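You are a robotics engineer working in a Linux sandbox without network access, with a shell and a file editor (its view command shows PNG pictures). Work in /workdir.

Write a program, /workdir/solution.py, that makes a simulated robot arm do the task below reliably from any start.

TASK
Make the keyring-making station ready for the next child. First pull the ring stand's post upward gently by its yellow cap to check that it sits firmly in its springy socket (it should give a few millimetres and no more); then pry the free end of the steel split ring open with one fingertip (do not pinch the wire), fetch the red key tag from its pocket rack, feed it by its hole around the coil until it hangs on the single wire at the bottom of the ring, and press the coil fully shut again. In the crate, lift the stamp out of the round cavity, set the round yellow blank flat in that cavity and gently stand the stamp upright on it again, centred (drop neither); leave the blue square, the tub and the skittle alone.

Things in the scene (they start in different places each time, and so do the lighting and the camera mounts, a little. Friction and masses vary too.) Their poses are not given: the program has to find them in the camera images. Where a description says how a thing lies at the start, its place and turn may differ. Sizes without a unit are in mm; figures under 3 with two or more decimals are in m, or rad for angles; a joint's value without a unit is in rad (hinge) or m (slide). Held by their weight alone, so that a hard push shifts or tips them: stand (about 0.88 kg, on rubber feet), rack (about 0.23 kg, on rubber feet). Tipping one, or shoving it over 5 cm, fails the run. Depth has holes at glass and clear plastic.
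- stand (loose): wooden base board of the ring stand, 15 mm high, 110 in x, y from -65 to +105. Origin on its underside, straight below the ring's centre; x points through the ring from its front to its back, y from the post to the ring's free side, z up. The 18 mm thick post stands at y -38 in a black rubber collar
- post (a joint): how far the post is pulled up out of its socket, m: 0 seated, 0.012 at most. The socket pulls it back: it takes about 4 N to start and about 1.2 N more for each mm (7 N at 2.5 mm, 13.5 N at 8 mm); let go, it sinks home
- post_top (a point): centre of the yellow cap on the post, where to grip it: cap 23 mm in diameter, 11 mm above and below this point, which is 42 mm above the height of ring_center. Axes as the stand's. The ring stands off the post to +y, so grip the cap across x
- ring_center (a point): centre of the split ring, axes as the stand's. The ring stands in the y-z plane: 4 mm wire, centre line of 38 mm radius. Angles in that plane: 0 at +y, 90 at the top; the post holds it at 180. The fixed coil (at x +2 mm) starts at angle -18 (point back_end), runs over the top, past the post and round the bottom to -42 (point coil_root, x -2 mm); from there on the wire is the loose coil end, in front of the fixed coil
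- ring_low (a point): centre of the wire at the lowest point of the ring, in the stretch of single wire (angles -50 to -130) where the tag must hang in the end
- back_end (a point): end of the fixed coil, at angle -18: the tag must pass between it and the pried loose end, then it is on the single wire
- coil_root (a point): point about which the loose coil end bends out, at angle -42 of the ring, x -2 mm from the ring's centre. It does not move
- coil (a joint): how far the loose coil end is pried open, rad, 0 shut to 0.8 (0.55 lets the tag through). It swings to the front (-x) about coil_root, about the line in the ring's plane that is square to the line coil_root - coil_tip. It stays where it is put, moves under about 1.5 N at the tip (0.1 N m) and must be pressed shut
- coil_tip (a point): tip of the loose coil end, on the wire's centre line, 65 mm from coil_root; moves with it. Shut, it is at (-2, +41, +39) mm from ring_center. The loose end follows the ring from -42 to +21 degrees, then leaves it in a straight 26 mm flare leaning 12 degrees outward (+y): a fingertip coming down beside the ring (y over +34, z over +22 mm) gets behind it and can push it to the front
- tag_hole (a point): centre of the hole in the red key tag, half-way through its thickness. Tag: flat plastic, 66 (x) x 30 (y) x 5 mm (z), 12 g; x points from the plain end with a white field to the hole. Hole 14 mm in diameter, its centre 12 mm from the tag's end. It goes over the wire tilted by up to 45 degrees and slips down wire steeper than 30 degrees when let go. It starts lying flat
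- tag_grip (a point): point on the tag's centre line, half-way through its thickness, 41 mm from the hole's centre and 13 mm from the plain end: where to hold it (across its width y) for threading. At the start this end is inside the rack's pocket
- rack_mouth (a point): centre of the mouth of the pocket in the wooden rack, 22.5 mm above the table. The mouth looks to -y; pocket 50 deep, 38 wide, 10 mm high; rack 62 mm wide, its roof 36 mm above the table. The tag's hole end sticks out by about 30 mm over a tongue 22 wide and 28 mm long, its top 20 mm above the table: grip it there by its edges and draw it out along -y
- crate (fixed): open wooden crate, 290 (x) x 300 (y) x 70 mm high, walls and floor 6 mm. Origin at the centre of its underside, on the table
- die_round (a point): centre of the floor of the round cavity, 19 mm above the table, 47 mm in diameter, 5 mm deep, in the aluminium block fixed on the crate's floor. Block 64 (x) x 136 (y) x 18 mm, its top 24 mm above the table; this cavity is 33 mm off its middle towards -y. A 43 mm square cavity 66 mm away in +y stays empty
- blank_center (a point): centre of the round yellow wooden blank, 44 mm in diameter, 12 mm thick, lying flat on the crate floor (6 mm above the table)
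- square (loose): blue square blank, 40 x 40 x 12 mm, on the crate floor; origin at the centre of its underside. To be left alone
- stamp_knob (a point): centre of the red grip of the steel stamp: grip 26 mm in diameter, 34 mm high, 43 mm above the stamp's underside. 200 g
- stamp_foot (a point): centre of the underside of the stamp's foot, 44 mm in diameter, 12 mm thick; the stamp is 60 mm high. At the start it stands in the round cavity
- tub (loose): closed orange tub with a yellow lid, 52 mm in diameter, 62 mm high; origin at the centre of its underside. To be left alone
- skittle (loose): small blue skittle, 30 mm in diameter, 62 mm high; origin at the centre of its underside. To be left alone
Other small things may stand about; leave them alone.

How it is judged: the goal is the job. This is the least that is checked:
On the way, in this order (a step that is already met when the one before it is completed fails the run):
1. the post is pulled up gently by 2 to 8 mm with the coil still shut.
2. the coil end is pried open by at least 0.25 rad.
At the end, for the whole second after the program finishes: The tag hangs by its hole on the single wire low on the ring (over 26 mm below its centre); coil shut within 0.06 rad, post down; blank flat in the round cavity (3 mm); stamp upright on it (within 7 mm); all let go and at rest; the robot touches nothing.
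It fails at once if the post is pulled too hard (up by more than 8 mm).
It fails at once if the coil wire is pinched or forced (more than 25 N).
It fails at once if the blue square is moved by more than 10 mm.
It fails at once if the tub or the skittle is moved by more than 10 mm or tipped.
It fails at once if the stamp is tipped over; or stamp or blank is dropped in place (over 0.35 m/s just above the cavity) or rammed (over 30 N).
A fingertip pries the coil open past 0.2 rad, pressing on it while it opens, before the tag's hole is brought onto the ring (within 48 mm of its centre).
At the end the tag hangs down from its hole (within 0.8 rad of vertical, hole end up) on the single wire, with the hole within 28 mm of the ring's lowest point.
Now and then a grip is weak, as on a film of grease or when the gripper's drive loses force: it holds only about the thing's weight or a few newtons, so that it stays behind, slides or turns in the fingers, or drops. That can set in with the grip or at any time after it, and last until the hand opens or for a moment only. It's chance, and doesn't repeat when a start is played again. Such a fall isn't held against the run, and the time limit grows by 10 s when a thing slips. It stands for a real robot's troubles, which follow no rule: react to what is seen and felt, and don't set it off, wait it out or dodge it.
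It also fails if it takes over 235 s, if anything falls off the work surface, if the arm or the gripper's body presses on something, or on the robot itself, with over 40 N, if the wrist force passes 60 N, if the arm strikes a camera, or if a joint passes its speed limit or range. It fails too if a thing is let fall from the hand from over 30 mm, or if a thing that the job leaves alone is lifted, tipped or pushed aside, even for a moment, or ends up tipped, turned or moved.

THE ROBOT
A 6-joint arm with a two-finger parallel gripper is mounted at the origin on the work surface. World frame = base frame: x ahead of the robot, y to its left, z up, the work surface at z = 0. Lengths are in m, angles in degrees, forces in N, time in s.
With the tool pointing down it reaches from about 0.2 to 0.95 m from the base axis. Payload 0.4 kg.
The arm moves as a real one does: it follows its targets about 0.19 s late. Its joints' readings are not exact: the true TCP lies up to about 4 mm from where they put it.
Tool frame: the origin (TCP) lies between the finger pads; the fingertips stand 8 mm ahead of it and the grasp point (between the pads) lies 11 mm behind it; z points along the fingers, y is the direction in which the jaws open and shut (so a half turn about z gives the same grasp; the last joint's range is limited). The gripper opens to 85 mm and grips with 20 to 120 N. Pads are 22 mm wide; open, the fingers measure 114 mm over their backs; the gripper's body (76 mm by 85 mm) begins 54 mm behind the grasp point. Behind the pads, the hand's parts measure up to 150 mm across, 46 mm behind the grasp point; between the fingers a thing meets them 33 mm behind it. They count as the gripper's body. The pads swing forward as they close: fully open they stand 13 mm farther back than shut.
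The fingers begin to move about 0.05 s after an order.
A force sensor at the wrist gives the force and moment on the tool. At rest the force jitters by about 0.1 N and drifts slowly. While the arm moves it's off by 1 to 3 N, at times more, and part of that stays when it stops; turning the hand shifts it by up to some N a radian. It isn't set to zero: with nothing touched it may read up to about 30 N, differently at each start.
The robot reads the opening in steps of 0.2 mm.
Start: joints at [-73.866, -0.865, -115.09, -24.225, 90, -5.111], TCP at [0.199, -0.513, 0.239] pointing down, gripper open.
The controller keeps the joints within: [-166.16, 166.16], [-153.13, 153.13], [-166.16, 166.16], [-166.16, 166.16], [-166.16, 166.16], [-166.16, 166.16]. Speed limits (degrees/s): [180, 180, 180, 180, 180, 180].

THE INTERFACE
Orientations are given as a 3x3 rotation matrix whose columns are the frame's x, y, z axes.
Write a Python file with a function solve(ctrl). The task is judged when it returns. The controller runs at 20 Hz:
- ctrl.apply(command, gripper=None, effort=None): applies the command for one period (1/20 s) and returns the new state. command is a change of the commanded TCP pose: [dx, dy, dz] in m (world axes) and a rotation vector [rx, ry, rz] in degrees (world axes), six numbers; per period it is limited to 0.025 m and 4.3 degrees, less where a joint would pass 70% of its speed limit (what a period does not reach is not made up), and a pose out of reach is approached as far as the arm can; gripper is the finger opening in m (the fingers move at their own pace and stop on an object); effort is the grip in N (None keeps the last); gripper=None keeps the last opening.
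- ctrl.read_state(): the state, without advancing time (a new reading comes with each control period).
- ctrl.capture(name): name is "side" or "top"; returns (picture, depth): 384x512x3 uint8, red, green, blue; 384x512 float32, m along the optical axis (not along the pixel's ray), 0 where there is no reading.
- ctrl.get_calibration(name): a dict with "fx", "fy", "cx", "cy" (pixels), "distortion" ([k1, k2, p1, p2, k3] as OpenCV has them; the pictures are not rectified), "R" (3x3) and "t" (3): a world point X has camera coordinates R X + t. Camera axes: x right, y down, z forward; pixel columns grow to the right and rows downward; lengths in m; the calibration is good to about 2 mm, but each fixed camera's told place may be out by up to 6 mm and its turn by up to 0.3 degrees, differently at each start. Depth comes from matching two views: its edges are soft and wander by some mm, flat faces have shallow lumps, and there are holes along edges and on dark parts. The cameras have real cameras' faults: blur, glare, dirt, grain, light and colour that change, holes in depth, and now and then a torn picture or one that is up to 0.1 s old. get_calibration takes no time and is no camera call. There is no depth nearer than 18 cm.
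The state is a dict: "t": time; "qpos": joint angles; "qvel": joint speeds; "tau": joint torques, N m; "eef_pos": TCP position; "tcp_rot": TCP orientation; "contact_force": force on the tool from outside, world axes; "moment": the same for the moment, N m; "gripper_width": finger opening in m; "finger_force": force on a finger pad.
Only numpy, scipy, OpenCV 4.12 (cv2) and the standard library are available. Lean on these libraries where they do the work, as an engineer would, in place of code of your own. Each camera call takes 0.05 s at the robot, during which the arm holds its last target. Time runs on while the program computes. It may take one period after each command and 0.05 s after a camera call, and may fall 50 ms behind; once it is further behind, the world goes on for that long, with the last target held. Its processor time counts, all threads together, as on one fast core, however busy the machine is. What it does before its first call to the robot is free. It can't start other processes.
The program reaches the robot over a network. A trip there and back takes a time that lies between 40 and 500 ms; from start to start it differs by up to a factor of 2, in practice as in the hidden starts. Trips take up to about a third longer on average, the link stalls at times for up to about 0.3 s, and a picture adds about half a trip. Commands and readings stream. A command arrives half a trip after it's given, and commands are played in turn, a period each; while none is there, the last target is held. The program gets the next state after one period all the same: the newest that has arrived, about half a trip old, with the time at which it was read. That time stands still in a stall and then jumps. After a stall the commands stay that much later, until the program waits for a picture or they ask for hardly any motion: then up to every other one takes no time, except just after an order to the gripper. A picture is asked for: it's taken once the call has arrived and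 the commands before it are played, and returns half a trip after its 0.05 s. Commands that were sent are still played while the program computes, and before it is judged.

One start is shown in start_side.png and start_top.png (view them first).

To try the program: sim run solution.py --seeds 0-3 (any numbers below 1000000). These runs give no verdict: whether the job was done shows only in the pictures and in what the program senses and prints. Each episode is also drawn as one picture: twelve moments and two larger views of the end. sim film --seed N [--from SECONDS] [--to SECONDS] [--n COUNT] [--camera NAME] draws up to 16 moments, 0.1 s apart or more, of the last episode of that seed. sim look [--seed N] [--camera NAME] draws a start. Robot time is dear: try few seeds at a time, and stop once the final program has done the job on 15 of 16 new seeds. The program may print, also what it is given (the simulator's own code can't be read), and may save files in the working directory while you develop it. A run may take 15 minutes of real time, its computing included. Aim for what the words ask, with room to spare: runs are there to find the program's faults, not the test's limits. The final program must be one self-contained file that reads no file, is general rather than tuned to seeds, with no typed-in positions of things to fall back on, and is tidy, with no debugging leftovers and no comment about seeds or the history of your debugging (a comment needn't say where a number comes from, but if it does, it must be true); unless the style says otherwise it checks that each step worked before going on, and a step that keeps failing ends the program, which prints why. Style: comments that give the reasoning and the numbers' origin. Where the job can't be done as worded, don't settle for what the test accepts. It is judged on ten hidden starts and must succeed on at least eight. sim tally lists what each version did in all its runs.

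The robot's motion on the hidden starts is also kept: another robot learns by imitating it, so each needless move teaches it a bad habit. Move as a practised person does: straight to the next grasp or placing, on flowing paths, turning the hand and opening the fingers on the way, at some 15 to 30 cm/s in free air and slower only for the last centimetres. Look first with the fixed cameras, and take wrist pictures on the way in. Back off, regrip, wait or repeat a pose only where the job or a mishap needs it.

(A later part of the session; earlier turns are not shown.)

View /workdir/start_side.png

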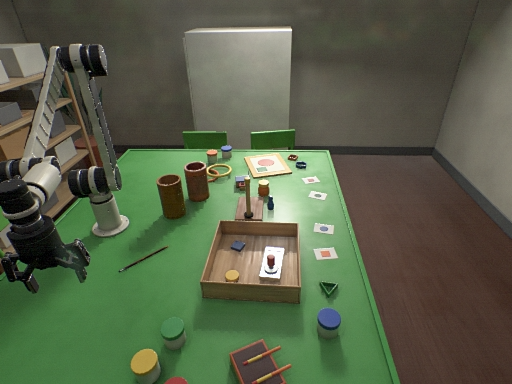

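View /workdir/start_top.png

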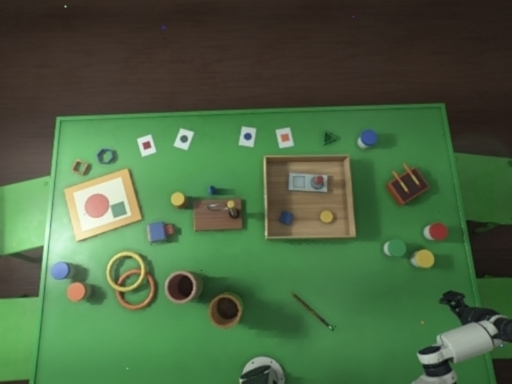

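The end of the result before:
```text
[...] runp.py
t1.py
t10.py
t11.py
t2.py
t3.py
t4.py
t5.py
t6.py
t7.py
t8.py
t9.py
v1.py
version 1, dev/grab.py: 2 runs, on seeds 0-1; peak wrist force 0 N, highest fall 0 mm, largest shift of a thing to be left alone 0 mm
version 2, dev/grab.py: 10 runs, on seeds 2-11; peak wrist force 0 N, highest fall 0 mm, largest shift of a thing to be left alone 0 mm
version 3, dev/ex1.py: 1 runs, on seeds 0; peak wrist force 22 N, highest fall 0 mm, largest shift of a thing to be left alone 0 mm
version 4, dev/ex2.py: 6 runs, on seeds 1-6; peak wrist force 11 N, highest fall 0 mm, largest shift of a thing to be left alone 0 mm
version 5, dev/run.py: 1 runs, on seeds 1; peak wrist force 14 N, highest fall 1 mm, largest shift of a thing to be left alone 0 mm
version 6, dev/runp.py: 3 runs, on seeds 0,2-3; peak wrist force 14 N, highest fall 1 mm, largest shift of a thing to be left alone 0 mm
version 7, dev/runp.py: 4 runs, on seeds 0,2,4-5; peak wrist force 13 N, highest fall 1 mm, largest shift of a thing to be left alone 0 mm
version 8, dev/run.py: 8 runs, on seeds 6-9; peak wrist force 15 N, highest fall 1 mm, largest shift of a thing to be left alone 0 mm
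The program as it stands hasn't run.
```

```bash
cd /workdir/dev && cat rec.py pl.py pl2.py audit.py common.py; cp ../solution.py v2.py
```

```bash
cd /workdir && sim --help 2>&1 | head -40; sim run --help 2>&1 | head -30
```

```text
import pickle,numpy as np,sys,os
class Rec:
    def __init__(s,c): s.c=c;s.L=[];s.C=[];s.N=[];s.cal={n:c.get_calibration(n) for n in('top','side')}
    def apply(s,cmd,gripper=None,effort=None):
        x=s.c.apply(cmd,gripper=gripper,effort=effort);s.L.append(dict(x,cmd=np.array(cmd),g=gripper));return x
    def read_state(s): return s.c.read_state()
    def get_calibration(s,n): return s.cal[n]
    def capture(s,n):
        f=s.c.capture(n);s.C.append((n,len(s.L),s.c.read_state(),f));return f
    def note(s,k,v=None): s.N.append((k,len(s.L),v))
    def dump(s):
        nm='/workdir/data/g_%d.pkl'%int(abs(s.cal['top']['t'][0])*1e7);print(nm)
        pickle.dump(dict(L=s.L,C=s.C,N=s.N,cal=s.cal),open(nm,'wb'))
import sys
from common import *
def get(n):
    D=pickle.load(open('/workdir/data/%s.pkl'%n,'rb'));L=D['L'];D['g']=lambda k:np.array([l[k] for l in L]);return D
if __name__=='__main__':
    D=get(sys.argv[1]);g=D['g'];t=g('t');print([(k,round(t[i-1],1)) for k,i,v in D['N'] if k[0]!='_'])
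    a,b=(float(x) for x in sys.argv[2:4]) if len(sys.argv)>2 else (0,1e9);m=(t>=a)&(t<=b)
    z=lambda x:x[m]-x[m][0]
    plot('p',t[m],[('pos mm',z(g('eef_pos'))*1e3),('F',np.clip(z(g('contact_force')),-25,25)),('M',np.clip(z(g('moment')),-2,2)),('finger',np.log10(g('finger_force')[m]+1)),('w',g('gripper_width')[m]*1e3),('speed',np.linalg.norm(np.gradient(g('eef_pos'),axis=0),axis=1)[m]*20)])
import sys;sys.path.insert(0,"/workdir")
from pl import *
import solution as S
D=get(sys.argv[1]);g=D['g'];t=g('t');a,b=(float(x) for x in sys.argv[2:4]);m=(t>=a)&(t<=b)
N={k:v for k,i,v in D['N']};Z=S.rot_z(N['_pry']['stand'][2])
p=g('eef_pos');c=np.cumsum(g('cmd')[:,:3],0);i=[i for k,i,v in D['N'] if k=='pull'][0]-1;c+=p[i]-c[i]
p=p@Z*1e3;c=c@Z*1e3;z=lambda x:x[m]-x[m][:3].mean(0)
plot('p',t[m],[(n,np.c_[p[m,k],c[m,k]]) for k,n in enumerate('xyz')]+[('F',np.clip(z(g('contact_force')@Z),-25,25)),('M',np.clip(z(g('moment')@Z),-2,2)),('finger',np.minimum(g('finger_force')[m],4)),('w',g('gripper_width')[m]*1e3)],H=200)
from caps import *
import geo
np.set_printoptions(precision=1,suppress=True,linewidth=220)
MM=1e-3
def hand(P,s):
    w=s['gripper_width']*1e3;q=(P-s['eef_pos'])@s['tcp_rot']*1e3;up=S.tip_reach(w)*1e3-q[:,2]
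    gx=abs(q[:,0])-np.interp(up,[0,30,45,65,73,170,175],[11,13,20,20,39,41,32]);out=np.where(up<115,w/2+np.interp(up,[0,30,47],[14.5,16,32]),41);out=np.where((up>80)&(up<115),np.maximum(out,66),out)
    gy=np.maximum(abs(q[:,1])-out,np.where(up<45,np.minimum(w/2-abs(q[:,1]),45-up),-99))
    g=np.stack([gx,gy,-up,up-270],1);return (np.linalg.norm(np.maximum(g,0),axis=1)+np.minimum(g.max(1),0)).min()
def armgap(P,s):
    p3,p4,p5,C,E=frames(s['qpos']);Q=np.vstack([p4+np.outer(np.linspace(-.03,.045,4),E[:,1]),p4+D4*E[:,1]+np.outer(np.linspace(.03,.17,6),E[:,2])])
    return (S.cKDTree(P).query(Q)[0].min()-.035)*1e3
for n in sys.argv[1:]:
    D=get(n);G,view=setup(D);V=view((0,'top'));st=S.find_stand(V);rk=S.find_rack(V);cr=S.find_crate(V);die=S.find_die(V,cr);bl=S.find_blank(V,cr)[0];L=D['L'];N=D['N']
    ok=np.isfinite(V.z)&(V.smooth>10)&(abs(V.z-V.smooth)<6)&(V.points[...,0]>.15)&(V.z<175)&(V.points[...,1]>-.45)
    sl=st.local(V.points);onst=(abs(sl[...,0])<58)&(abs(sl[...,1]-20)<88)|(V.z>70)&V.near(st.origin,130);inc=abs(cr.local(V.points)[...,:2]).max(-1)<165;rl=rk.local(V.points);onr=V.near(rk.at(0,15,0),60)
    sets=dict(other=V.points[ok&~onst&~inc&~onr],roof=rk.at([(x,y,36) for x in range(-31,32,4) for y in(0,30,59)]),crate=V.points[ok&inc&~V.near(bl,32)&~V.near(die.at(0,33,0),85)])
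    b=np.linspace(0,6.3,16);ring=lambda r,z:np.c_[r*np.cos(b),r*np.sin(b),0*b+z]*MM
    errs=[(i,v) for k,i,v in N if k[0]=='_'];res={}
    notes=[(k,i,v) for k,i,v in N if k[0]!='_'];stood=[i for k,i,v in notes if k=='stood'];fi=lambda key:[i for k,i,v in notes if k==key]
    for i in range(80,len(L)):
        e=([v for j,v in errs if j>=i] or [errs[-1][1]])[0];s=dict(L[i],eef_pos=L[i]['eef_pos']+e['error']);sf=S.Frame.level(e['stand'],134);t=round(s['t'],1)
        def put(k,g): res[k]=min(res.get(k,(999,0)),(round(float(g)),t))
        for k,P in sets.items(): put(k,hand(P,s))
        put('arm',armgap(sets['other'],s))
        if fi('pried') and i>fi('pried')[0]+8:
            put('post',hand(sf.at(0,-38,0)+np.vstack([ring(11.5,53),ring(9,0)]),s))
            if not fi('shut') or i<fi('shut')[0]-75: put('wire',hand(sf.at(np.vstack([S.wire_line(.72),S.wire_line(.72)[:1]*.5+S.wire_line(.72)[1:2]*.5])),s)-2)
        if fi('held') and i>fi('held')[-1]+5: put('fixed',hand(sf.at(S.ring_arc(-18,150,2)),s)-2)
        if s['gripper_width']>.04 and fi('plan') and i>fi('plan')[0]:
            past=[j for j in stood if j<=i];c=np.r_[(L[past[-1]-1]['eef_pos']+e['error'])[:2],0] if past else die.origin
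            top=(L[past[-1]-1]['eef_pos'][2]+e['error'][2])*1e3-7.9+27 if past else 79
            q=(c-s['eef_pos'])[:2]
            if np.linalg.norm(q)>.005: put('stamp',hand(c+ring(13,top),s))
    q=D['g']('qpos');print(n,res,'q3 %.0f q4 %.0f q6 %.0f..%.0f'%(q[:,2].min(),q[:,3].min(),q[:,5].min(),q[:,5].max()))
import numpy as np, cv2, pickle
def load(s): return pickle.load(open('/workdir/data/s%s.pkl'%s,'rb'))
def proj(c,X):
    K=np.array([[c['fx'],0,c['cx']],[0,c['fy'],c['cy']],[0,0,1]])
    return cv2.projectPoints(np.asarray(X,float).reshape(-1,3),cv2.Rodrigues(c['R'])[0],c['t'],K,np.array(c['distortion']))[0].reshape(-1,2)
def cloud(c,d):
    K=np.array([[c['fx'],0,c['cx']],[0,c['fy'],c['cy']],[0,0,1]])
    u,v=np.meshgrid(np.arange(512.),np.arange(384.))
    n=cv2.undistortPoints(np.stack([u,v],-1).reshape(-1,1,2),K,np.array(c['distortion'])).reshape(384,512,2)
    P=np.dstack([n*d[...,None],d]); return (P-c['t'])@c['R']
def save(n,im): cv2.imwrite('/workdir/pics/'+n+'.png',np.clip(im,0,255).astype(np.uint8)[...,::-1])
def plot(name,t,panels,W=1800,H=230,marks=()):
    out=[]; t=np.asarray(t)
    for title,Y in panels:
        Y=np.asarray(Y,float).reshape(len(t),-1); im=np.full((H,W,3),255,np.uint8)
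        lo,hi=np.nanmin(Y),np.nanmax(Y); pad=.05*(hi-lo)+1e-9; lo-=pad;hi+=pad
        fx=lambda x:60+(x-t[0])/(t[-1]-t[0])*(W-70); fy=lambda y:H-1-(y-lo)/(hi-lo)*(H-1)
        def ticks(a,b,n):
            st=10**np.floor(np.log10((b-a)/n)); st*=[k for k in(1,2,5,10) if (b-a)/st/k<=n][0]; return np.arange(np.ceil(a/st)*st,b,st)
        for y in ticks(lo,hi,8): cv2.line(im,(60,int(fy(y))),(W,int(fy(y))),(220,220,220)); cv2.putText(im,'%.4g'%(round(y,6)),(2,int(fy(y))+4),0,.4,(0,0,0))
        for x in ticks(t[0],t[-1],35): cv2.line(im,(int(fx(x)),0),(int(fx(x)),H),(220,220,220)); cv2.putText(im,'%.4g'%x,(int(fx(x)),H-3),0,.4,(0,0,0))
        for k in range(Y.shape[1]): cv2.polylines(im,[np.c_[fx(t),fy(Y[:,k])].round().astype(np.int32)],False,[(220,0,0),(0,160,0),(0,0,230),(0,0,0),(200,0,200),(0,170,170)][k%6],1,cv2.LINE_AA)
        cv2.putText(im,title,(70,14),0,.5,(0,0,0)); im[-1]=0; out.append(im)
    save(name,np.vstack(out))
from scipy.spatial.transform import Rotation as Ro
D1,A2,A3,D4,D5,D6=0.21164,0.40798,0.42536,0.04899,0.16607,0.20573
def frames(q):
    q=np.radians(q); rz=lambda a:Ro.from_rotvec([0,0,a]).as_matrix(); ry=lambda a:Ro.from_rotvec([0,a,0]).as_matrix()
    A=rz(q[0]);B=A@ry(q[1]);C=B@ry(-q[2]);E=C@ry(q[3])
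    p2=np.array([0,0,D1]);p3=p2+B[:,2]*A2;p4=p3+C[:,2]*A3;p5=p4+E@[0,D4,D5]
    return p3,p4,p5,C,E
def scatter(Ps,ax,lim,sc=2000,cols=None):
    (a0,a1),(b0,b1)=lim; im=np.full((int((b1-b0)*sc),int((a1-a0)*sc),3),255,np.uint8)
    for a in np.arange(np.ceil(a0/.02)*.02,a1,.02): cv2.line(im,(int((a-a0)*sc),0),(int((a-a0)*sc),9999),(215,215,215)); cv2.putText(im,'%d'%round(a*1e3),(int((a-a0)*sc)-8,im.shape[0]-3),0,.3,(0,0,0))
    for b in np.arange(np.ceil(b0/.02)*.02,b1,.02): cv2.line(im,(0,int((b1-b)*sc)),(9999,int((b1-b)*sc)),(215,215,215)); cv2.putText(im,'%d'%round(b*1e3),(0,int((b1-b)*sc)),0,.3,(0,0,0))
    for k,P in enumerate(Ps):
        u=((P[:,ax[0]]-a0)*sc).astype(int);v=((b1-P[:,ax[1]])*sc).astype(int); m=(u>=0)&(v>=0)&(u<im.shape[1]-1)&(v<im.shape[0]-1)
        for du in(0,1):
            for dv in(0,1): im[v[m]+dv,u[m]+du]=[(220,0,0),(0,0,220),(0,150,0),(0,0,0)][k%4]
    return im
```

```text
usage: sim [-h] {run,look,film,tally} ...

positional arguments:
  {run,look,film,tally}

options:
  -h, --help            show this help message and exit
usage: sim run [-h] [--seeds SEEDS] [--film] program

positional arguments:
  program

options:
  -h, --help     show this help message and exit
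  --seeds SEEDS
  --film
```

```bash
cd /workdir/dev && cat > t12.py <<'E'
from pl import *
for n in ['r6','r7','r8','r9']:
    D=get(n);g=D['g'];t=g('t');ff=g('finger_force');w=g('gripper_width')*1e3;z=g('eef_pos')[:,2]*1e3
    print(n,[(k,round(t[i-1],1)) for k,i,v in D['N'] if k[0]!='_'])
    on=np.flatnonzero((ff[1:]>12)&(ff[:-1]<=12))+1
    for i in on:
        print('  t %.1f'%t[i],' ff',np.round(ff[i-1:i+30:1]).astype(int).tolist())
        print('         w',np.round(w[i-1:i+30:3],1).tolist(),'dz',np.round(z[i-1:i+30:3]-z[i],1).tolist())
E
python3 t12.py
```

```text
r6 [('held', np.float64(10.6)), ('pried', np.float64(13.7)), ('touch', np.float64(20.4)), ('moved', np.float64(26.5)), ('loose', np.float64(26.5)), ('moved', np.float64(35.4)), ('tag', np.float64(35.4)), ('fed', np.float64(43.0)), ('rests', np.float64(44.5)), ('shut', np.float64(50.5)), ('plan', np.float64(50.5)), ('stamp seen', np.float64(73.2)), ('plan', np.float64(73.2)), ('stood', np.float64(82.9)), ('seat', np.float64(90.6)), ('stood', np.float64(98.4)), ('stamp seen', np.float64(100.2)), ('stood', np.float64(106.8)), ('stamp seen', np.float64(108.5))]
  t 7.3  ff [2, 13, 0, 0, 0, 39, 39, 39, 39, 39, 39, 39, 39, 39, 39, 39, 39, 39, 39, 39, 39, 39, 39, 39, 39, 39, 39, 39, 39, 39, 39]
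         w [22.9, 24.5, 21.5, 21.5, 21.5, 21.5, 21.5, 21.5, 21.5, 21.5, 21.5] dz [-0.0, -0.2, -0.2, -0.1, -0.1, -0.1, -0.1, 0.1, 0.3, 1.3, 2.2]
  t 7.5  ff [0, 39, 39, 39, 39, 39, 39, 39, 39, 39, 39, 39, 39, 39, 39, 39, 39, 39, 39, 39, 39, 39, 39, 39, 39, 39, 39, 39, 39, 39, 39]
         w [24.5, 21.5, 21.5, 21.5, 21.5, 21.5, 21.5, 21.5, 21.5, 21.5, 21.5] dz [-0.2, -0.0, -0.0, -0.1, -0.0, 0.1, 0.2, 0.7, 1.7, 2.6, 3.7]
  t 16.5  ff [1, 31, 30, 30, 30, 30, 30, 30, 30, 30, 31, 31, 31, 31, 31, 31, 31, 31, 31, 30, 30, 30, 30, 30, 30, 30, 30, 30, 30, 30, 30]
         w [29.9, 28.8, 28.8, 28.8, 28.8, 28.8, 28.8, 28.8, 28.8, 28.8, 28.8] dz [-0.2, 0.1, 0.0, 0.1, -0.0, -0.0, 0.0, 0.0, 0.2, 3.5, 7.7]
  t 22.0  ff [0, 51, 50, 50, 50, 50, 15, 3, 1, 1, 1, 1, 0, 0, 0, 0, 0, 0, 0, 0, 0, 0, 0, 0, 0, 0, 0, 0, 0, 0, 0]
         w [32.9, 27.8, 29.4, 29.9, 29.6, 18.0, 18.0, 18.0, 18.6, 40.1, 46.0] dz [-0.4, -0.0, -0.1, -0.2, 5.1, 21.5, 39.5, 48.9, 66.8, 88.3, 104.1]
  t 32.3  ff [1, 49, 49, 49, 49, 49, 49, 49, 49, 49, 49, 49, 49, 49, 49, 49, 49, 49, 49, 49, 49, 49, 49, 49, 49, 49, 49, 49, 49, 49, 49]
         w [29.9, 27.7, 27.7, 27.5, 27.5, 27.5, 27.5, 27.5, 27.5, 27.5, 27.5] dz [-0.3, 0.0, 0.0, 0.0, 7.1, 24.6, 43.2, 58.9, 70.3, 80.7, 91.6]
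  t 56.3  ff [0, 41, 41, 41, 41, 41, 12, 8, 8, 8, 8, 7, 7, 7, 7, 6, 5, 42, 42, 44, 47, 48, 45, 46, 46, 45, 44, 43, 42, 40, 40]
         w [27.5, 24.6, 25.6, 25.6, 25.6, 25.6, 24.0, 24.0, 24.0, 24.0, 24.0] dz [-0.4, -0.0, -0.1, 0.2, 2.2, 7.7, 15.8, 22.4, 22.0, 21.2, 20.1]
  t 57.1  ff [5, 42, 42, 44, 47, 48, 45, 46, 46, 45, 44, 43, 42, 40, 40, 40, 40, 40, 40, 40, 40, 40, 40, 40, 40, 40, 40, 40, 40, 40, 40]
         w [25.6, 24.0, 24.0, 24.0, 24.0, 24.0, 24.0, 24.0, 24.0, 24.0, 24.0] dz [-2.5, 4.9, 8.5, 8.5, 7.7, 6.1, 6.1, 4.2, 4.3, 4.4, 4.4]
  t 78.6  ff [1, 42, 42, 42, 42, 42, 42, 42, 42, 42, 42, 42, 42, 42, 42, 42, 42, 42, 42, 42, 42, 42, 42, 42, 42, 42, 42, 42, 42, 42, 42]
         w [27.5, 25.0, 25.0, 25.0, 25.0, 25.0, 25.0, 25.0, 25.0, 25.0, 25.0] dz [-0.1, 0.0, -0.0, 0.1, 1.4, 7.2, 15.5, 17.0, 17.4, 17.4, 15.6]
  t 85.6  ff [0, 51, 50, 50, 50, 50, 50, 50, 50, 50, 50, 50, 50, 50, 50, 50, 50, 50, 50, 50, 50, 50, 50, 50, 50, 50, 50, 50, 50, 50, 50]
         w [46.1, 41.0, 41.0, 41.0, 40.9, 40.9, 40.9, 40.9, 40.9, 40.9, 40.9] dz [-0.5, 0.0, 0.0, 0.0, 0.2, 5.7, 16.2, 25.8, 30.7, 30.5, 30.4]
  t 93.0  ff [0, 43, 42, 42, 42, 42, 42, 42, 42, 42, 42, 42, 42, 42, 42, 42, 42, 42, 42, 42, 42, 42, 42, 42, 42, 42, 42, 42, 42, 42, 42]
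         w [42.0, 24.6, 24.6, 24.6, 24.6, 24.6, 24.6, 24.6, 24.6, 24.6, 24.6] dz [-0.1, -0.0, -0.0, 0.0, 0.0, 1.5, 10.0, 23.9, 34.7, 38.6, 39.0]
  t 103.1  ff [0, 42, 42, 42, 42, 42, 42, 42, 42, 42, 42, 42, 42, 42, 42, 42, 42, 42, 42, 42, 42, 42, 42, 42, 42, 42, 42, 42, 42, 42, 42]
         w [29.9, 24.6, 24.6, 24.6, 24.6, 24.6, 24.6, 24.6, 24.6, 24.6, 24.6] dz [-0.2, -0.0, 0.0, -0.0, -0.1, 3.3, 5.9, 6.4, 6.6, 6.9, 7.0]
r7 [('held', np.float64(10.8)), ('pried', np.float64(14.1)), ('touch', np.float64(20.5)), ('moved', np.float64(24.6)), ('tag', np.float64(24.6)), ('fed', np.float64(32.4)), ('rests', np.float64(33.8)), ('shut', np.float64(39.1)), ('plan', np.float64(39.1)), ('stood', np.float64(49.3)), ('stamp seen', np.float64(54.6)), ('plan', np.float64(54.6)), ('stood', np.float64(62.8)), ('seat', np.float64(69.2)), ('seat', np.float64(73.1)), ('stood', np.float64(80.9)), ('stamp seen', np.float64(82.8))]
  t 7.6  ff [2, 13, 0, 0, 0, 41, 39, 39, 39, 39, 39, 39, 39, 39, 39, 39, 39, 39, 39, 39, 39, 39, 39, 39, 39, 39, 39, 39, 39, 39, 39]
         w [22.9, 24.5, 21.5, 21.5, 21.5, 21.5, 21.5, 21.5, 21.5, 21.5, 21.5] dz [-0.1, -0.2, -0.2, -0.1, -0.2, -0.2, -0.1, 0.1, 0.4, 1.2, 2.1]
  t 7.8  ff [0, 41, 39, 39, 39, 39, 39, 39, 39, 39, 39, 39, 39, 39, 39, 39, 39, 39, 39, 39, 39, 39, 39, 39, 39, 39, 39, 39, 39, 39, 39]
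         w [24.5, 21.5, 21.5, 21.5, 21.5, 21.5, 21.5, 21.5, 21.5, 21.5, 21.5] dz [-0.0, 0.1, 0.0, 0.0, 0.1, 0.1, 0.3, 0.9, 1.7, 2.6, 3.7]
  t 17.1  ff [0, 30, 30, 30, 30, 30, 30, 30, 30, 30, 30, 31, 30, 30, 30, 30, 30, 30, 30, 30, 30, 30, 30, 30, 30, 30, 30, 30, 30, 30, 30]
         w [31.2, 28.8, 28.8, 28.8, 28.8, 28.8, 28.8, 28.8, 28.8, 28.8, 28.8] dz [-0.2, 0.0, -0.1, 0.0, -0.0, -0.0, -0.1, 0.0, 2.9, 7.3, 8.4]
  t 22.0  ff [0, 14, 50, 50, 50, 50, 50, 50, 50, 50, 50, 50, 50, 50, 50, 50, 50, 50, 50, 50, 50, 50, 50, 50, 50, 50, 50, 50, 50, 50, 50]
         w [36.4, 27.8, 27.8, 27.8, 27.8, 27.8, 27.8, 27.8, 27.8, 27.8, 27.8] dz [-0.0, 0.3, 0.4, 0.4, 3.6, 18.7, 38.8, 57.3, 72.5, 85.6, 99.1]
  t 44.8  ff [0, 42, 41, 41, 41, 41, 41, 41, 41, 41, 41, 41, 41, 41, 41, 41, 41, 41, 41, 41, 41, 41, 41, 41, 41, 41, 41, 41, 41, 41, 41]
         w [27.5, 24.6, 24.6, 24.6, 24.6, 24.6, 24.6, 24.6, 24.6, 24.6, 24.6] dz [-0.3, 0.0, 0.0, 0.0, 1.6, 5.9, 12.7, 18.5, 18.6, 16.3, 10.0]
  t 52.0  ff [0, 52, 50, 50, 50, 43, 7, 2, 1, 1, 1, 1, 1, 1, 1, 0, 0, 0, 0, 0, 0, 0, 0, 0, 0, 0, 0, 0, 0, 0, 0]
         w [47.2, 41.0, 43.4, 43.9, 43.9, 42.0, 32.0, 50.2, 59.9, 59.9, 59.9] dz [-0.6, -0.0, -0.5, -0.5, -0.2, 5.8, 16.1, 25.3, 27.1, 27.5, 29.9]
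  t 58.1  ff [0, 42, 41, 41, 41, 41, 41, 41, 41, 41, 41, 41, 41, 41, 41, 41, 41, 41, 41, 41, 41, 41, 41, 41, 41, 41, 41, 41, 41, 41, 41]
         w [31.2, 24.6, 24.6, 24.6, 24.6, 24.6, 24.6, 24.6, 24.6, 24.6, 24.6] dz [-0.1, -0.0, 0.0, 0.0, 0.0, 4.3, 15.7, 28.2, 29.4, 29.7, 29.8]
  t 65.6  ff [0, 52, 50, 50, 50, 50, 50, 50, 50, 50, 50, 50, 50, 50, 50, 50, 50, 50, 50, 50, 50, 50, 50, 50, 50, 50, 50, 50, 50, 50, 50]
         w [47.2, 41.0, 41.0, 41.0, 41.0, 41.0, 41.0, 41.0, 41.0, 41.0, 41.0] dz [-0.5, 0.0, 0.0, 0.0, 0.2, 5.7, 16.0, 25.5, 30.5, 30.4, 29.8]
  t 75.6  ff [0, 43, 43, 43, 43, 43, 43, 42, 42, 42, 43, 42, 42, 42, 42, 42, 42, 42, 42, 42, 42, 42, 42, 42, 42, 42, 42, 42, 42, 42, 42]
         w [31.2, 24.6, 24.6, 24.6, 24.6, 24.6, 24.6, 24.6, 24.6, 24.6, 24.6] dz [-0.1, 0.0, 0.0, 0.0, 0.0, 5.0, 16.3, 29.5, 37.2, 38.5, 38.7]
r8 [('held', np.float64(11.1)), ('pried', np.float64(14.2)), ('touch', np.float64(20.6)), ('moved', np.float64(25.6)), ('tag', np.float64(25.6)), ('fed', np.float64(33.4)), ('rests', np.float64(34.7)), ('shut', np.float64(40.3)), ('plan', np.float64(40.3)), ('stood', np.float64(49.9)), ('seat', np.float64(58.0)), ('stood', np.float64(66.4)), ('stamp seen', np.float64(68.3))]
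  t 8.0  ff [0, 17, 39, 39, 39, 39, 39, 39, 39, 39, 39, 39, 39, 39, 39, 39, 39, 39, 39, 39, 39, 39, 39, 39, 39, 39, 39, 39, 39, 39, 39]
         w [24.5, 21.5, 21.5, 21.5, 21.5, 21.5, 21.5, 21.5, 21.5, 21.5, 21.5] dz [0.1, 0.1, 0.1, 0.1, 0.1, 0.3, 0.5, 0.8, 1.5, 2.1, 3.1]
  t 17.0  ff [0, 30, 30, 30, 30, 30, 30, 30, 30, 30, 30, 30, 30, 30, 30, 30, 30, 30, 30, 30, 30, 30, 30, 30, 30, 30, 30, 30, 30, 30, 30]
         w [32.4, 28.8, 28.8, 28.8, 28.8, 28.8, 28.8, 28.8, 28.8, 28.8, 28.8] dz [-0.3, -0.1, -0.1, -0.1, -0.1, -0.1, -0.2, -0.1, 1.9, 6.6, 8.5]
  t 22.2  ff [0, 51, 50, 50, 50, 50, 50, 50, 50, 50, 50, 50, 50, 50, 50, 50, 50, 50, 50, 50, 50, 50, 50, 50, 50, 50, 50, 50, 50, 50, 50]
         w [30.4, 27.8, 27.8, 27.8, 27.8, 27.8, 27.8, 27.8, 27.8, 27.8, 27.8] dz [-0.3, 0.0, 0.0, 0.0, 6.2, 23.6, 42.7, 58.3, 68.8, 78.8, 88.8]
  t 44.9  ff [1, 13, 0, 0, 0, 0, 41, 41, 41, 41, 41, 41, 41, 41, 41, 41, 41, 41, 41, 41, 41, 41, 41, 41, 41, 41, 41, 41, 41, 41, 41]
         w [25.9, 27.5, 24.6, 24.6, 24.6, 24.6, 24.6, 24.6, 24.6, 24.6, 24.6] dz [0.0, -0.1, -0.1, -0.1, -0.1, -0.1, -0.1, 5.6, 13.8, 18.6, 17.8]
  t 45.2  ff [0, 41, 41, 41, 41, 41, 41, 41, 41, 41, 41, 41, 41, 41, 41, 41, 41, 41, 41, 41, 41, 41, 41, 41, 41, 41, 41, 41, 41, 41, 41]
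         w [26.1, 24.6, 24.6, 24.6, 24.6, 24.6, 24.6, 24.6, 24.6, 24.6, 24.6] dz [-0.2, -0.0, -0.0, -0.1, -0.1, 3.1, 11.2, 18.1, 18.3, 16.6, 11.0]
  t 52.7  ff [0, 50, 50, 50, 50, 50, 50, 50, 50, 50, 50, 50, 50, 50, 50, 50, 50, 50, 50, 50, 50, 50, 50, 50, 50, 50, 50, 50, 50, 50, 50]
         w [46.1, 41.0, 41.0, 41.0, 41.0, 41.0, 41.0, 41.0, 41.0, 41.0, 41.0] dz [-0.5, 0.0, -0.0, 0.0, 0.0, 3.4, 12.9, 22.9, 30.0, 30.6, 30.0]
  t 61.2  ff [0, 43, 42, 42, 42, 42, 42, 42, 42, 42, 42, 42, 42, 42, 42, 42, 42, 42, 42, 42, 42, 42, 42, 42, 42, 42, 42, 42, 42, 42, 42]
         w [29.9, 24.6, 24.6, 24.6, 24.6, 24.6, 24.6, 24.6, 24.6, 24.6, 24.6] dz [-0.2, -0.0, -0.0, -0.0, 0.0, 2.0, 11.7, 26.1, 37.0, 36.8, 36.5]
r9 [('held', np.float64(11.5)), ('pried', np.float64(14.6)), ('touch', np.float64(20.6)), ('moved', np.float64(24.8)), ('tag', np.float64(24.8)), ('fed', np.float64(32.4)), ('rests', np.float64(33.6)), ('shut', np.float64(38.9)), ('plan', np.float64(38.9)), ('stood', np.float64(48.4)), ('seat', np.float64(56.3)), ('stood', np.float64(63.9)), ('stamp seen', np.float64(65.7))]
  t 8.3  ff [0, 39, 39, 39, 39, 39, 39, 39, 39, 39, 39, 39, 39, 39, 39, 39, 39, 39, 39, 39, 39, 39, 39, 39, 39, 39, 39, 39, 39, 39, 39]
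         w [24.5, 21.5, 21.5, 21.5, 21.5, 21.5, 21.5, 21.5, 21.5, 21.5, 21.5] dz [-0.3, -0.0, 0.0, 0.0, 0.1, 0.3, 0.7, 1.2, 2.0, 3.0, 3.7]
  t 17.5  ff [7, 30, 30, 30, 30, 30, 30, 30, 30, 30, 30, 30, 30, 30, 30, 30, 30, 30, 30, 30, 30, 30, 30, 30, 30, 30, 30, 30, 30, 30, 30]
         w [30.1, 28.9, 28.9, 28.9, 28.9, 28.9, 28.9, 28.9, 28.9, 28.9, 28.9] dz [-0.2, 0.0, 0.0, 0.0, -0.0, -0.1, -0.1, -0.1, 2.7, 7.1, 8.2]
  t 22.1  ff [0, 39, 50, 50, 50, 50, 50, 50, 50, 50, 50, 50, 50, 50, 50, 50, 50, 50, 50, 50, 50, 50, 50, 50, 50, 50, 50, 50, 50, 50, 50]
         w [35.3, 27.8, 27.8, 27.8, 27.8, 27.8, 27.8, 27.8, 27.8, 27.8, 27.8] dz [-0.2, 0.1, 0.1, 0.2, 7.8, 26.3, 46.7, 62.6, 75.2, 86.8, 99.2]
  t 44.0  ff [0, 40, 41, 41, 41, 41, 41, 41, 41, 41, 40, 40, 40, 40, 40, 40, 40, 40, 40, 40, 40, 40, 40, 40, 40, 40, 40, 40, 40, 40, 40]
         w [27.5, 24.8, 24.8, 24.8, 24.8, 24.8, 24.8, 24.8, 24.8, 24.8, 24.8] dz [-0.2, -0.1, -0.1, -0.0, -0.0, 5.0, 12.8, 18.7, 18.1, 15.5, 8.7]
  t 51.4  ff [1, 50, 50, 50, 50, 50, 50, 50, 50, 50, 50, 50, 50, 50, 50, 50, 50, 50, 50, 50, 50, 50, 50, 50, 50, 50, 50, 50, 50, 50, 50]
         w [46.1, 41.0, 41.0, 41.0, 41.0, 41.0, 41.0, 41.0, 41.0, 41.0, 41.0] dz [-0.5, -0.0, 0.0, 0.0, 0.4, 6.4, 16.7, 26.3, 30.5, 31.1, 31.2]
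  t 59.3  ff [0, 42, 42, 42, 42, 42, 42, 42, 42, 42, 42, 42, 42, 42, 42, 42, 42, 42, 42, 42, 42, 42, 42, 42, 42, 42, 42, 42, 42, 42, 42]
         w [29.9, 24.6, 24.6, 24.6, 24.6, 24.6, 24.6, 24.6, 24.6, 24.6, 24.6] dz [-0.2, 0.0, 0.0, -0.0, 0.0, 4.1, 16.1, 30.8, 37.4, 36.7, 35.8]
```

View /workdir/start_top.png

```bash
cd /workdir/dev && cat caps.py && cat > t13.py <<'E'
from caps import *
np.set_printoptions(precision=2,suppress=True,linewidth=220)
for n in ['r6','r7','r8','r9']:
    D=get(n);g=D['g'];t=g('t');ff=g('finger_force');w=g('gripper_width')*1e3;p=g('eef_pos')*1e3;M=g('moment');R=g('tcp_rot');F=g('contact_force')
    G,view=setup(D);V=view((0,'top'));st=S.find_stand(V);rk=S.find_rack(V);cr=S.find_crate(V)
    print(n,'cam',V.camera.centre,'stand',st.origin,np.degrees(st.yaw),'rack',rk.origin,np.degrees(rk.yaw),'crate',cr.origin,np.degrees(cr.yaw))
    on=np.flatnonzero((ff[1:]>25)&(ff[:-1]<=25))+1
    for i in on:
        if t[i]<40: continue
        tare=np.median(M[i-14:i-10],0);sf=np.array([np.linalg.norm(np.cross(np.median(M[j-2:j+1],0)-tare,R[j][:,2]))/.2 for j in range(i,i+60,2)])
        print('  t %.1f w %.0f'%(t[i],w[i+3]),'side',np.round(sf,1).tolist());print('           Fz',np.round(F[i:i+60:2,2]-np.median(F[i-14:i-10,2]),1).tolist())
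E
python3 t13.py
```

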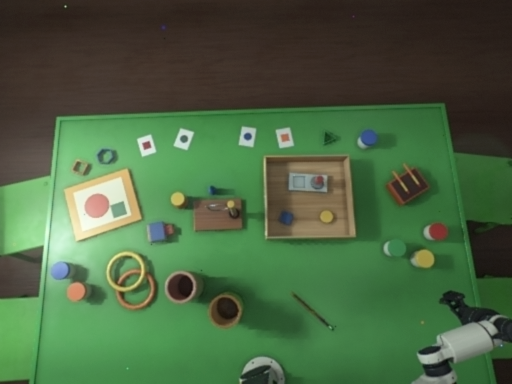

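```text
import sys
from fake import *
from pl import get
def groups(D):
    G={}
    for n,i,s,f in D['C']: G.setdefault((i,n),[]).append((s,f))
    return G
def setup(D):
    G=groups(D);f=Fake(D['cal']);top=S.Camera(f,'top');side=S.Camera(f,'side');cams=dict(top=top,side=side)
    def view(k):
        f.load(k[1],[x[1] for x in G[k]]);return cams[k[1]].look(len(G[k]))
    return G,view
if __name__=='__main__':
    D=get(sys.argv[1]);G,view=setup(D);V0=view((0,'top'));st=S.find_stand(V0);cols={'top':[],'side':[]}
    for k in G:
        V=view(k);u,v=V.camera.project(st.at(-35,20,-10))[0].astype(int);w=np.s_[v-32:v+32,u-32:u+32]
        if k[1]=='top':
            z=V.z[w]/200
            try: print(k,((S.find_stand(V).origin-st.origin)*1e3).round(1))
            except Exception as e: print(k,e)
        else: z=(st.local(V.points[w])[...,1]+100)/250
        zi=cv2.applyColorMap(np.clip(np.nan_to_num(z)*255,0,255).astype(np.uint8),cv2.COLORMAP_TURBO)[...,::-1].copy();zi[np.isnan(z)]=255
        cols[k[1]].append(np.vstack([cv2.resize(V.rgb[w],None,fx=6,fy=6,interpolation=cv2.INTER_CUBIC),cv2.resize(zi,None,fx=6,fy=6,interpolation=0)]))
    n=max(len(c) for c in cols.values())
    save('c',np.vstack([np.hstack([c[0]*0]*(n-len(c))+c) for c in cols.values() if c]))
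r6 cam [0.35 0.01 1.25] stand [0.55 0.07 0.13] -3.929114867947743 rack [0.54 0.27 0.  ] -17.37692792376475 crate [ 0.56 -0.21  0.  ] 3.0000000000000004
  t 56.3 w 25 side [0.1, 0.1, 0.3, 0.3, 0.2, 0.1, 0.5, 0.5, 0.9, 13.6, 14.1, 3.6, 3.2, 2.8, 4.4, 5.7, 5.2, 4.4, 0.6, 3.0, 3.6, 5.7, 6.3, 6.3, 6.3, 6.4, 6.4, 6.4, 6.4, 6.4]
           Fz [0.3, 0.5, 0.4, -0.1, -0.2, -0.6, -0.5, -1.0, -5.0, -4.9, 2.5, 5.8, 5.8, 11.7, 8.0, 6.6, 6.2, -1.2, 1.6, 3.6, 5.1, 6.7, 7.0, 7.0, 6.7, 6.8, 6.8, 6.8, 6.8, 6.8]
  t 57.1 w 24 side [0.7, 13.4, 13.9, 3.4, 3.0, 3.1, 4.6, 5.9, 5.4, 4.5, 0.8, 3.1, 3.7, 5.8, 6.4, 6.5, 6.5, 6.5, 6.5, 6.5, 6.5, 6.5, 6.5, 6.5, 6.5, 6.8, 7.2, 7.4, 7.5, 7.5]
           Fz [-5.5, -5.4, 2.0, 5.3, 5.4, 11.2, 7.5, 6.1, 5.7, -1.6, 1.1, 3.2, 4.6, 6.2, 6.5, 6.5, 6.2, 6.4, 6.4, 6.3, 6.3, 6.3, 6.4, 6.3, 6.3, 7.3, 7.5, 7.6, 7.8, 7.9]
  t 78.6 w 25 side [0.1, 0.7, 0.7, 0.6, 0.9, 1.3, 0.8, 0.8, 0.5, 0.6, 0.7, 0.7, 0.8, 0.8, 1.0, 1.1, 1.0, 0.9, 0.8, 0.9, 0.9, 0.8, 0.8, 0.8, 0.8, 0.8, 0.8, 0.8, 0.8, 0.8]
           Fz [0.3, -0.3, -0.4, -0.1, -1.3, -2.7, -1.9, -2.1, -1.4, -2.6, -0.9, -1.5, -1.6, -2.4, -1.6, -0.3, -1.0, -1.1, -1.7, -2.2, -1.7, -1.8, -1.6, -1.8, -1.6, -2.0, -2.0, -1.6, -1.9, -1.7]
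  t 85.6 w 41 side [0.0, 0.5, 1.0, 1.0, 1.1, 0.3, 0.0, 0.1, 0.1, 0.2, 0.3, 0.1, 0.1, 0.1, 0.0, 0.1, 0.1, 0.1, 0.1, 0.1, 0.1, 0.0, 0.1, 0.1, 0.1, 0.1, 0.0, 0.0, 0.1, 0.1]
           Fz [3.5, 4.9, 5.0, 5.1, 5.1, 1.6, -0.8, 0.1, 0.7, 0.4, -0.7, -1.7, 1.1, 0.4, -1.1, -0.8, -0.9, -1.0, -0.4, -0.5, 0.1, 0.3, 0.2, 0.2, 0.1, 0.1, 0.1, -0.3, -0.2, -0.1]
  t 93.0 w 25 side [0.0, 0.3, 0.4, 0.4, 0.4, 0.5, 1.0, 0.1, 0.1, 0.1, 0.2, 0.2, 0.2, 0.2, 0.1, 0.1, 0.0, 0.2, 0.2, 0.1, 0.0, 0.1, 0.1, 0.1, 0.1, 0.0, 0.1, 0.1, 0.1, 0.1]
           Fz [0.1, 1.1, 1.1, 1.2, 1.0, 1.2, -0.9, -2.0, -2.5, -2.1, -1.2, -2.6, -1.1, -2.0, -1.0, -1.9, -1.6, -1.8, -2.8, -2.4, -1.8, -1.5, -1.7, -1.5, -1.5, -1.6, -1.5, -1.4, -1.7, -1.5]
  t 103.1 w 25 side [0.1, 0.4, 0.3, 0.3, 0.2, 0.1, 0.8, 0.1, 0.1, 0.1, 0.1, 0.0, 0.0, 0.1, 0.0, 0.0, 0.0, 0.0, 0.1, 0.1, 0.0, 0.0, 0.1, 0.1, 0.1, 0.1, 0.1, 0.1, 0.1, 0.1]
           Fz [0.8, 1.8, 1.8, 1.8, 1.8, 2.4, -2.3, -2.1, -1.2, -1.3, -1.5, -1.4, -1.8, -1.5, -1.6, -1.6, -1.6, -1.4, -1.7, -1.5, -1.5, -1.3, -1.5, -1.8, -1.7, -1.5, -1.3, -1.2, -1.5, -1.5]
r7 cam [0.31 0.01 1.24] stand [0.61 0.08 0.13] -8.531352649858668 rack [0.49 0.28 0.  ] 0.9613422282335353 crate [ 0.54 -0.18  0.  ] 1.0
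  t 44.8 w 25 side [0.2, 0.1, 0.3, 0.3, 0.3, 0.0, 0.0, 0.1, 0.2, 0.3, 0.3, 0.1, 0.1, 0.0, 0.2, 0.1, 0.1, 0.0, 0.0, 0.1, 0.1, 0.1, 0.1, 0.1, 0.1, 0.1, 0.1, 0.0, 0.0, 0.0]
           Fz [1.2, -0.5, -0.3, -0.5, -1.7, -1.6, -1.3, -2.5, -1.2, -2.1, -0.5, -1.3, -0.2, -0.9, -1.4, -1.7, -0.9, -2.1, -1.9, -1.5, -1.4, -1.7, -1.9, -1.8, -1.5, -1.1, -1.5, -1.6, -1.7, -1.7]
  t 52.0 w 41 side [0.1, 1.3, 0.1, 0.0, 0.0, 0.1, 0.0, 0.0, 0.1, 0.1, 0.1, 0.0, 0.1, 0.1, 0.0, 0.0, 0.0, 0.0, 0.0, 0.1, 0.2, 0.3, 0.2, 0.0, 0.3, 0.2, 0.1, 0.1, 0.1, 0.1]
           Fz [4.2, 5.9, 0.5, 0.5, 0.7, -0.4, -0.1, -0.3, -0.5, 0.6, -0.2, 0.7, -0.0, 0.3, 0.0, 0.4, 0.8, 0.3, 0.6, 0.8, 1.8, 1.6, 0.6, 0.4, 0.7, 0.3, 0.4, -0.1, -0.2, 0.5]
  t 58.1 w 25 side [0.0, 0.3, 0.4, 0.3, 0.4, 0.3, 0.7, 0.1, 0.0, 0.0, 0.3, 0.2, 0.1, 0.1, 0.1, 0.1, 0.0, 0.1, 0.1, 0.1, 0.2, 0.3, 0.3, 0.2, 0.1, 0.1, 0.1, 0.1, 0.1, 0.1]
           Fz [-1.2, 0.9, 0.9, 0.9, 1.1, 1.0, -2.3, -1.7, -1.6, -1.3, 0.5, -1.9, -1.6, -1.1, -0.7, 0.2, -0.6, -1.8, -0.3, -1.3, -1.2, -0.2, -1.4, -1.5, -1.4, -2.4, -1.7, -1.2, -1.5, -1.4]
  t 65.6 w 41 side [0.1, 1.4, 1.3, 1.3, 1.3, 0.9, 0.1, 0.0, 0.0, 0.2, 0.2, 0.1, 0.1, 0.0, 0.0, 0.0, 0.1, 0.1, 0.1, 0.1, 0.1, 0.2, 0.1, 0.0, 0.1, 0.1, 0.0, 0.0, 0.0, 0.0]
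           Fz [2.4, 5.2, 5.0, 5.2, 5.3, 0.9, -1.3, -1.1, -0.9, -0.2, -1.0, -0.2, -0.2, -0.6, -0.6, -1.4, 0.1, -1.0, -0.1, -0.2, -1.1, -0.6, -0.2, -0.7, -0.7, -0.4, -0.6, -0.6, -0.6, -0.2]
  t 75.6 w 25 side [0.0, 0.3, 0.3, 0.3, 0.3, 0.3, 0.1, 0.1, 0.0, 0.1, 0.2, 0.3, 0.2, 0.2, 0.1, 0.1, 0.0, 0.1, 0.2, 0.0, 0.0, 0.1, 0.1, 0.1, 0.0, 0.1, 0.0, 0.1, 0.1, 0.1]
           Fz [1.4, 2.1, 2.1, 2.0, 2.1, 1.4, -1.8, -1.3, -2.5, -1.0, -0.6, -0.8, -0.6, -1.4, -2.1, -2.0, -1.2, -2.0, -0.6, -1.2, -2.0, -1.7, -1.5, -1.3, -1.3, -1.3, -1.3, -1.4, -1.4, -1.4]
r8 cam [0.34 0.03 1.25] stand [0.64 0.09 0.13] 5.778394013941717 rack [0.55 0.25 0.  ] -16.379562520560597 crate [ 0.54 -0.21  0.  ] -1.0
  t 45.2 w 25 side [0.8, 0.7, 0.7, 0.7, 0.9, 1.7, 1.2, 1.5, 0.4, 0.3, 0.1, 0.0, 0.1, 0.1, 0.2, 0.1, 0.0, 0.0, 0.0, 0.0, 0.0, 0.1, 0.0, 0.0, 0.1, 0.0, 0.0, 0.0, 0.1, 0.1]
           Fz [1.8, 2.0, 1.8, 1.9, 1.8, 1.8, -1.5, -2.1, -1.0, -1.7, -1.8, -1.6, -1.0, -1.6, -0.4, -1.6, -1.5, -1.7, -1.7, -1.5, -1.3, -1.4, -1.7, -1.5, -1.8, -1.6, -1.4, -1.4, -1.4, -1.5]
  t 52.7 w 41 side [0.1, 1.6, 1.6, 1.6, 1.7, 1.7, 0.1, 0.0, 0.1, 0.1, 0.2, 0.2, 0.1, 0.1, 0.0, 0.0, 0.1, 0.1, 0.1, 0.1, 0.2, 0.0, 0.0, 0.0, 0.0, 0.0, 0.0, 0.1, 0.1, 0.1]
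           Fz [7.0, 5.3, 5.3, 5.3, 5.3, 4.6, -0.9, 0.5, 0.1, -0.1, -0.5, 0.1, -0.0, -0.8, -1.8, 0.2, 0.4, 0.4, -0.9, -0.6, -0.3, -0.2, -0.1, 0.1, -0.0, -0.1, 0.1, 0.1, -0.2, 0.2]
  t 61.2 w 25 side [0.0, 0.1, 0.2, 0.1, 0.2, 0.2, 0.5, 0.0, 0.0, 0.0, 0.1, 0.3, 0.3, 0.1, 0.0, 0.1, 0.1, 0.1, 0.1, 0.1, 0.1, 0.1, 0.1, 0.1, 0.1, 0.0, 0.0, 0.0, 0.0, 0.1]
           Fz [0.7, 0.7, 0.7, 0.7, 0.6, 0.6, -0.9, -2.1, -1.8, -1.8, -1.1, -0.6, -1.7, -1.1, -1.8, -1.6, -2.1, -1.8, -1.3, -1.3, -1.0, -1.2, -1.1, -1.1, -0.9, -1.2, -1.1, -1.1, -1.2, -1.3]
r9 cam [0.32 0.02 1.27] stand [0.65 0.08 0.13] 6.107896875126806 rack [0.53 0.28 0.  ] 7.304699925385943 crate [ 0.55 -0.19  0.  ] 2.0
  t 44.0 w 25 side [0.0, 0.2, 0.2, 0.2, 0.2, 0.9, 1.0, 1.0, 0.2, 0.2, 0.2, 0.1, 0.1, 0.1, 0.2, 0.0, 0.0, 0.0, 0.0, 0.0, 0.0, 0.0, 0.0, 0.1, 0.0, 0.0, 0.0, 0.0, 0.1, 0.0]
           Fz [0.6, 0.5, 0.4, 0.2, 0.3, -0.0, -2.8, -2.9, -1.8, -1.0, -1.6, -1.9, -0.8, -1.3, -1.2, -2.0, -1.5, -1.6, -1.6, -1.6, -1.5, -1.4, -1.4, -1.4, -1.5, -1.5, -1.3, -1.5, -1.8, -1.7]
  t 51.4 w 41 side [1.0, 1.4, 1.4, 1.3, 1.3, 0.4, 0.0, 0.1, 0.1, 0.2, 0.3, 0.1, 0.1, 0.0, 0.1, 0.1, 0.0, 0.1, 0.1, 0.1, 0.2, 0.1, 0.1, 0.0, 0.0, 0.0, 0.1, 0.1, 0.1, 0.0]
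           Fz [8.9, 5.8, 5.7, 5.6, 5.6, 0.3, -0.5, -1.0, 0.4, 0.3, 0.6, -0.8, -0.3, 1.4, -0.1, 0.7, -1.5, -0.7, -1.1, -1.0, -1.1, -1.3, -0.8, -0.8, -0.1, 0.0, -0.3, -0.1, -0.0, -0.1]
  t 59.3 w 25 side [0.1, 0.2, 0.3, 0.3, 0.2, 0.2, 0.5, 0.1, 0.1, 0.1, 0.2, 0.4, 0.2, 0.1, 0.1, 0.1, 0.1, 0.0, 0.0, 0.1, 0.0, 0.0, 0.0, 0.0, 0.0, 0.0, 0.0, 0.0, 0.0, 0.0]
           Fz [-0.3, 0.9, 0.9, 0.8, 0.8, 0.9, -2.3, -1.4, -2.5, -1.3, -1.7, -0.9, -1.8, -0.8, -1.0, -1.0, -1.3, -1.6, -1.7, -1.8, -1.7, -1.8, -1.9, -1.8, -1.7, -1.8, -1.7, -1.9, -1.7, -2.0]
```

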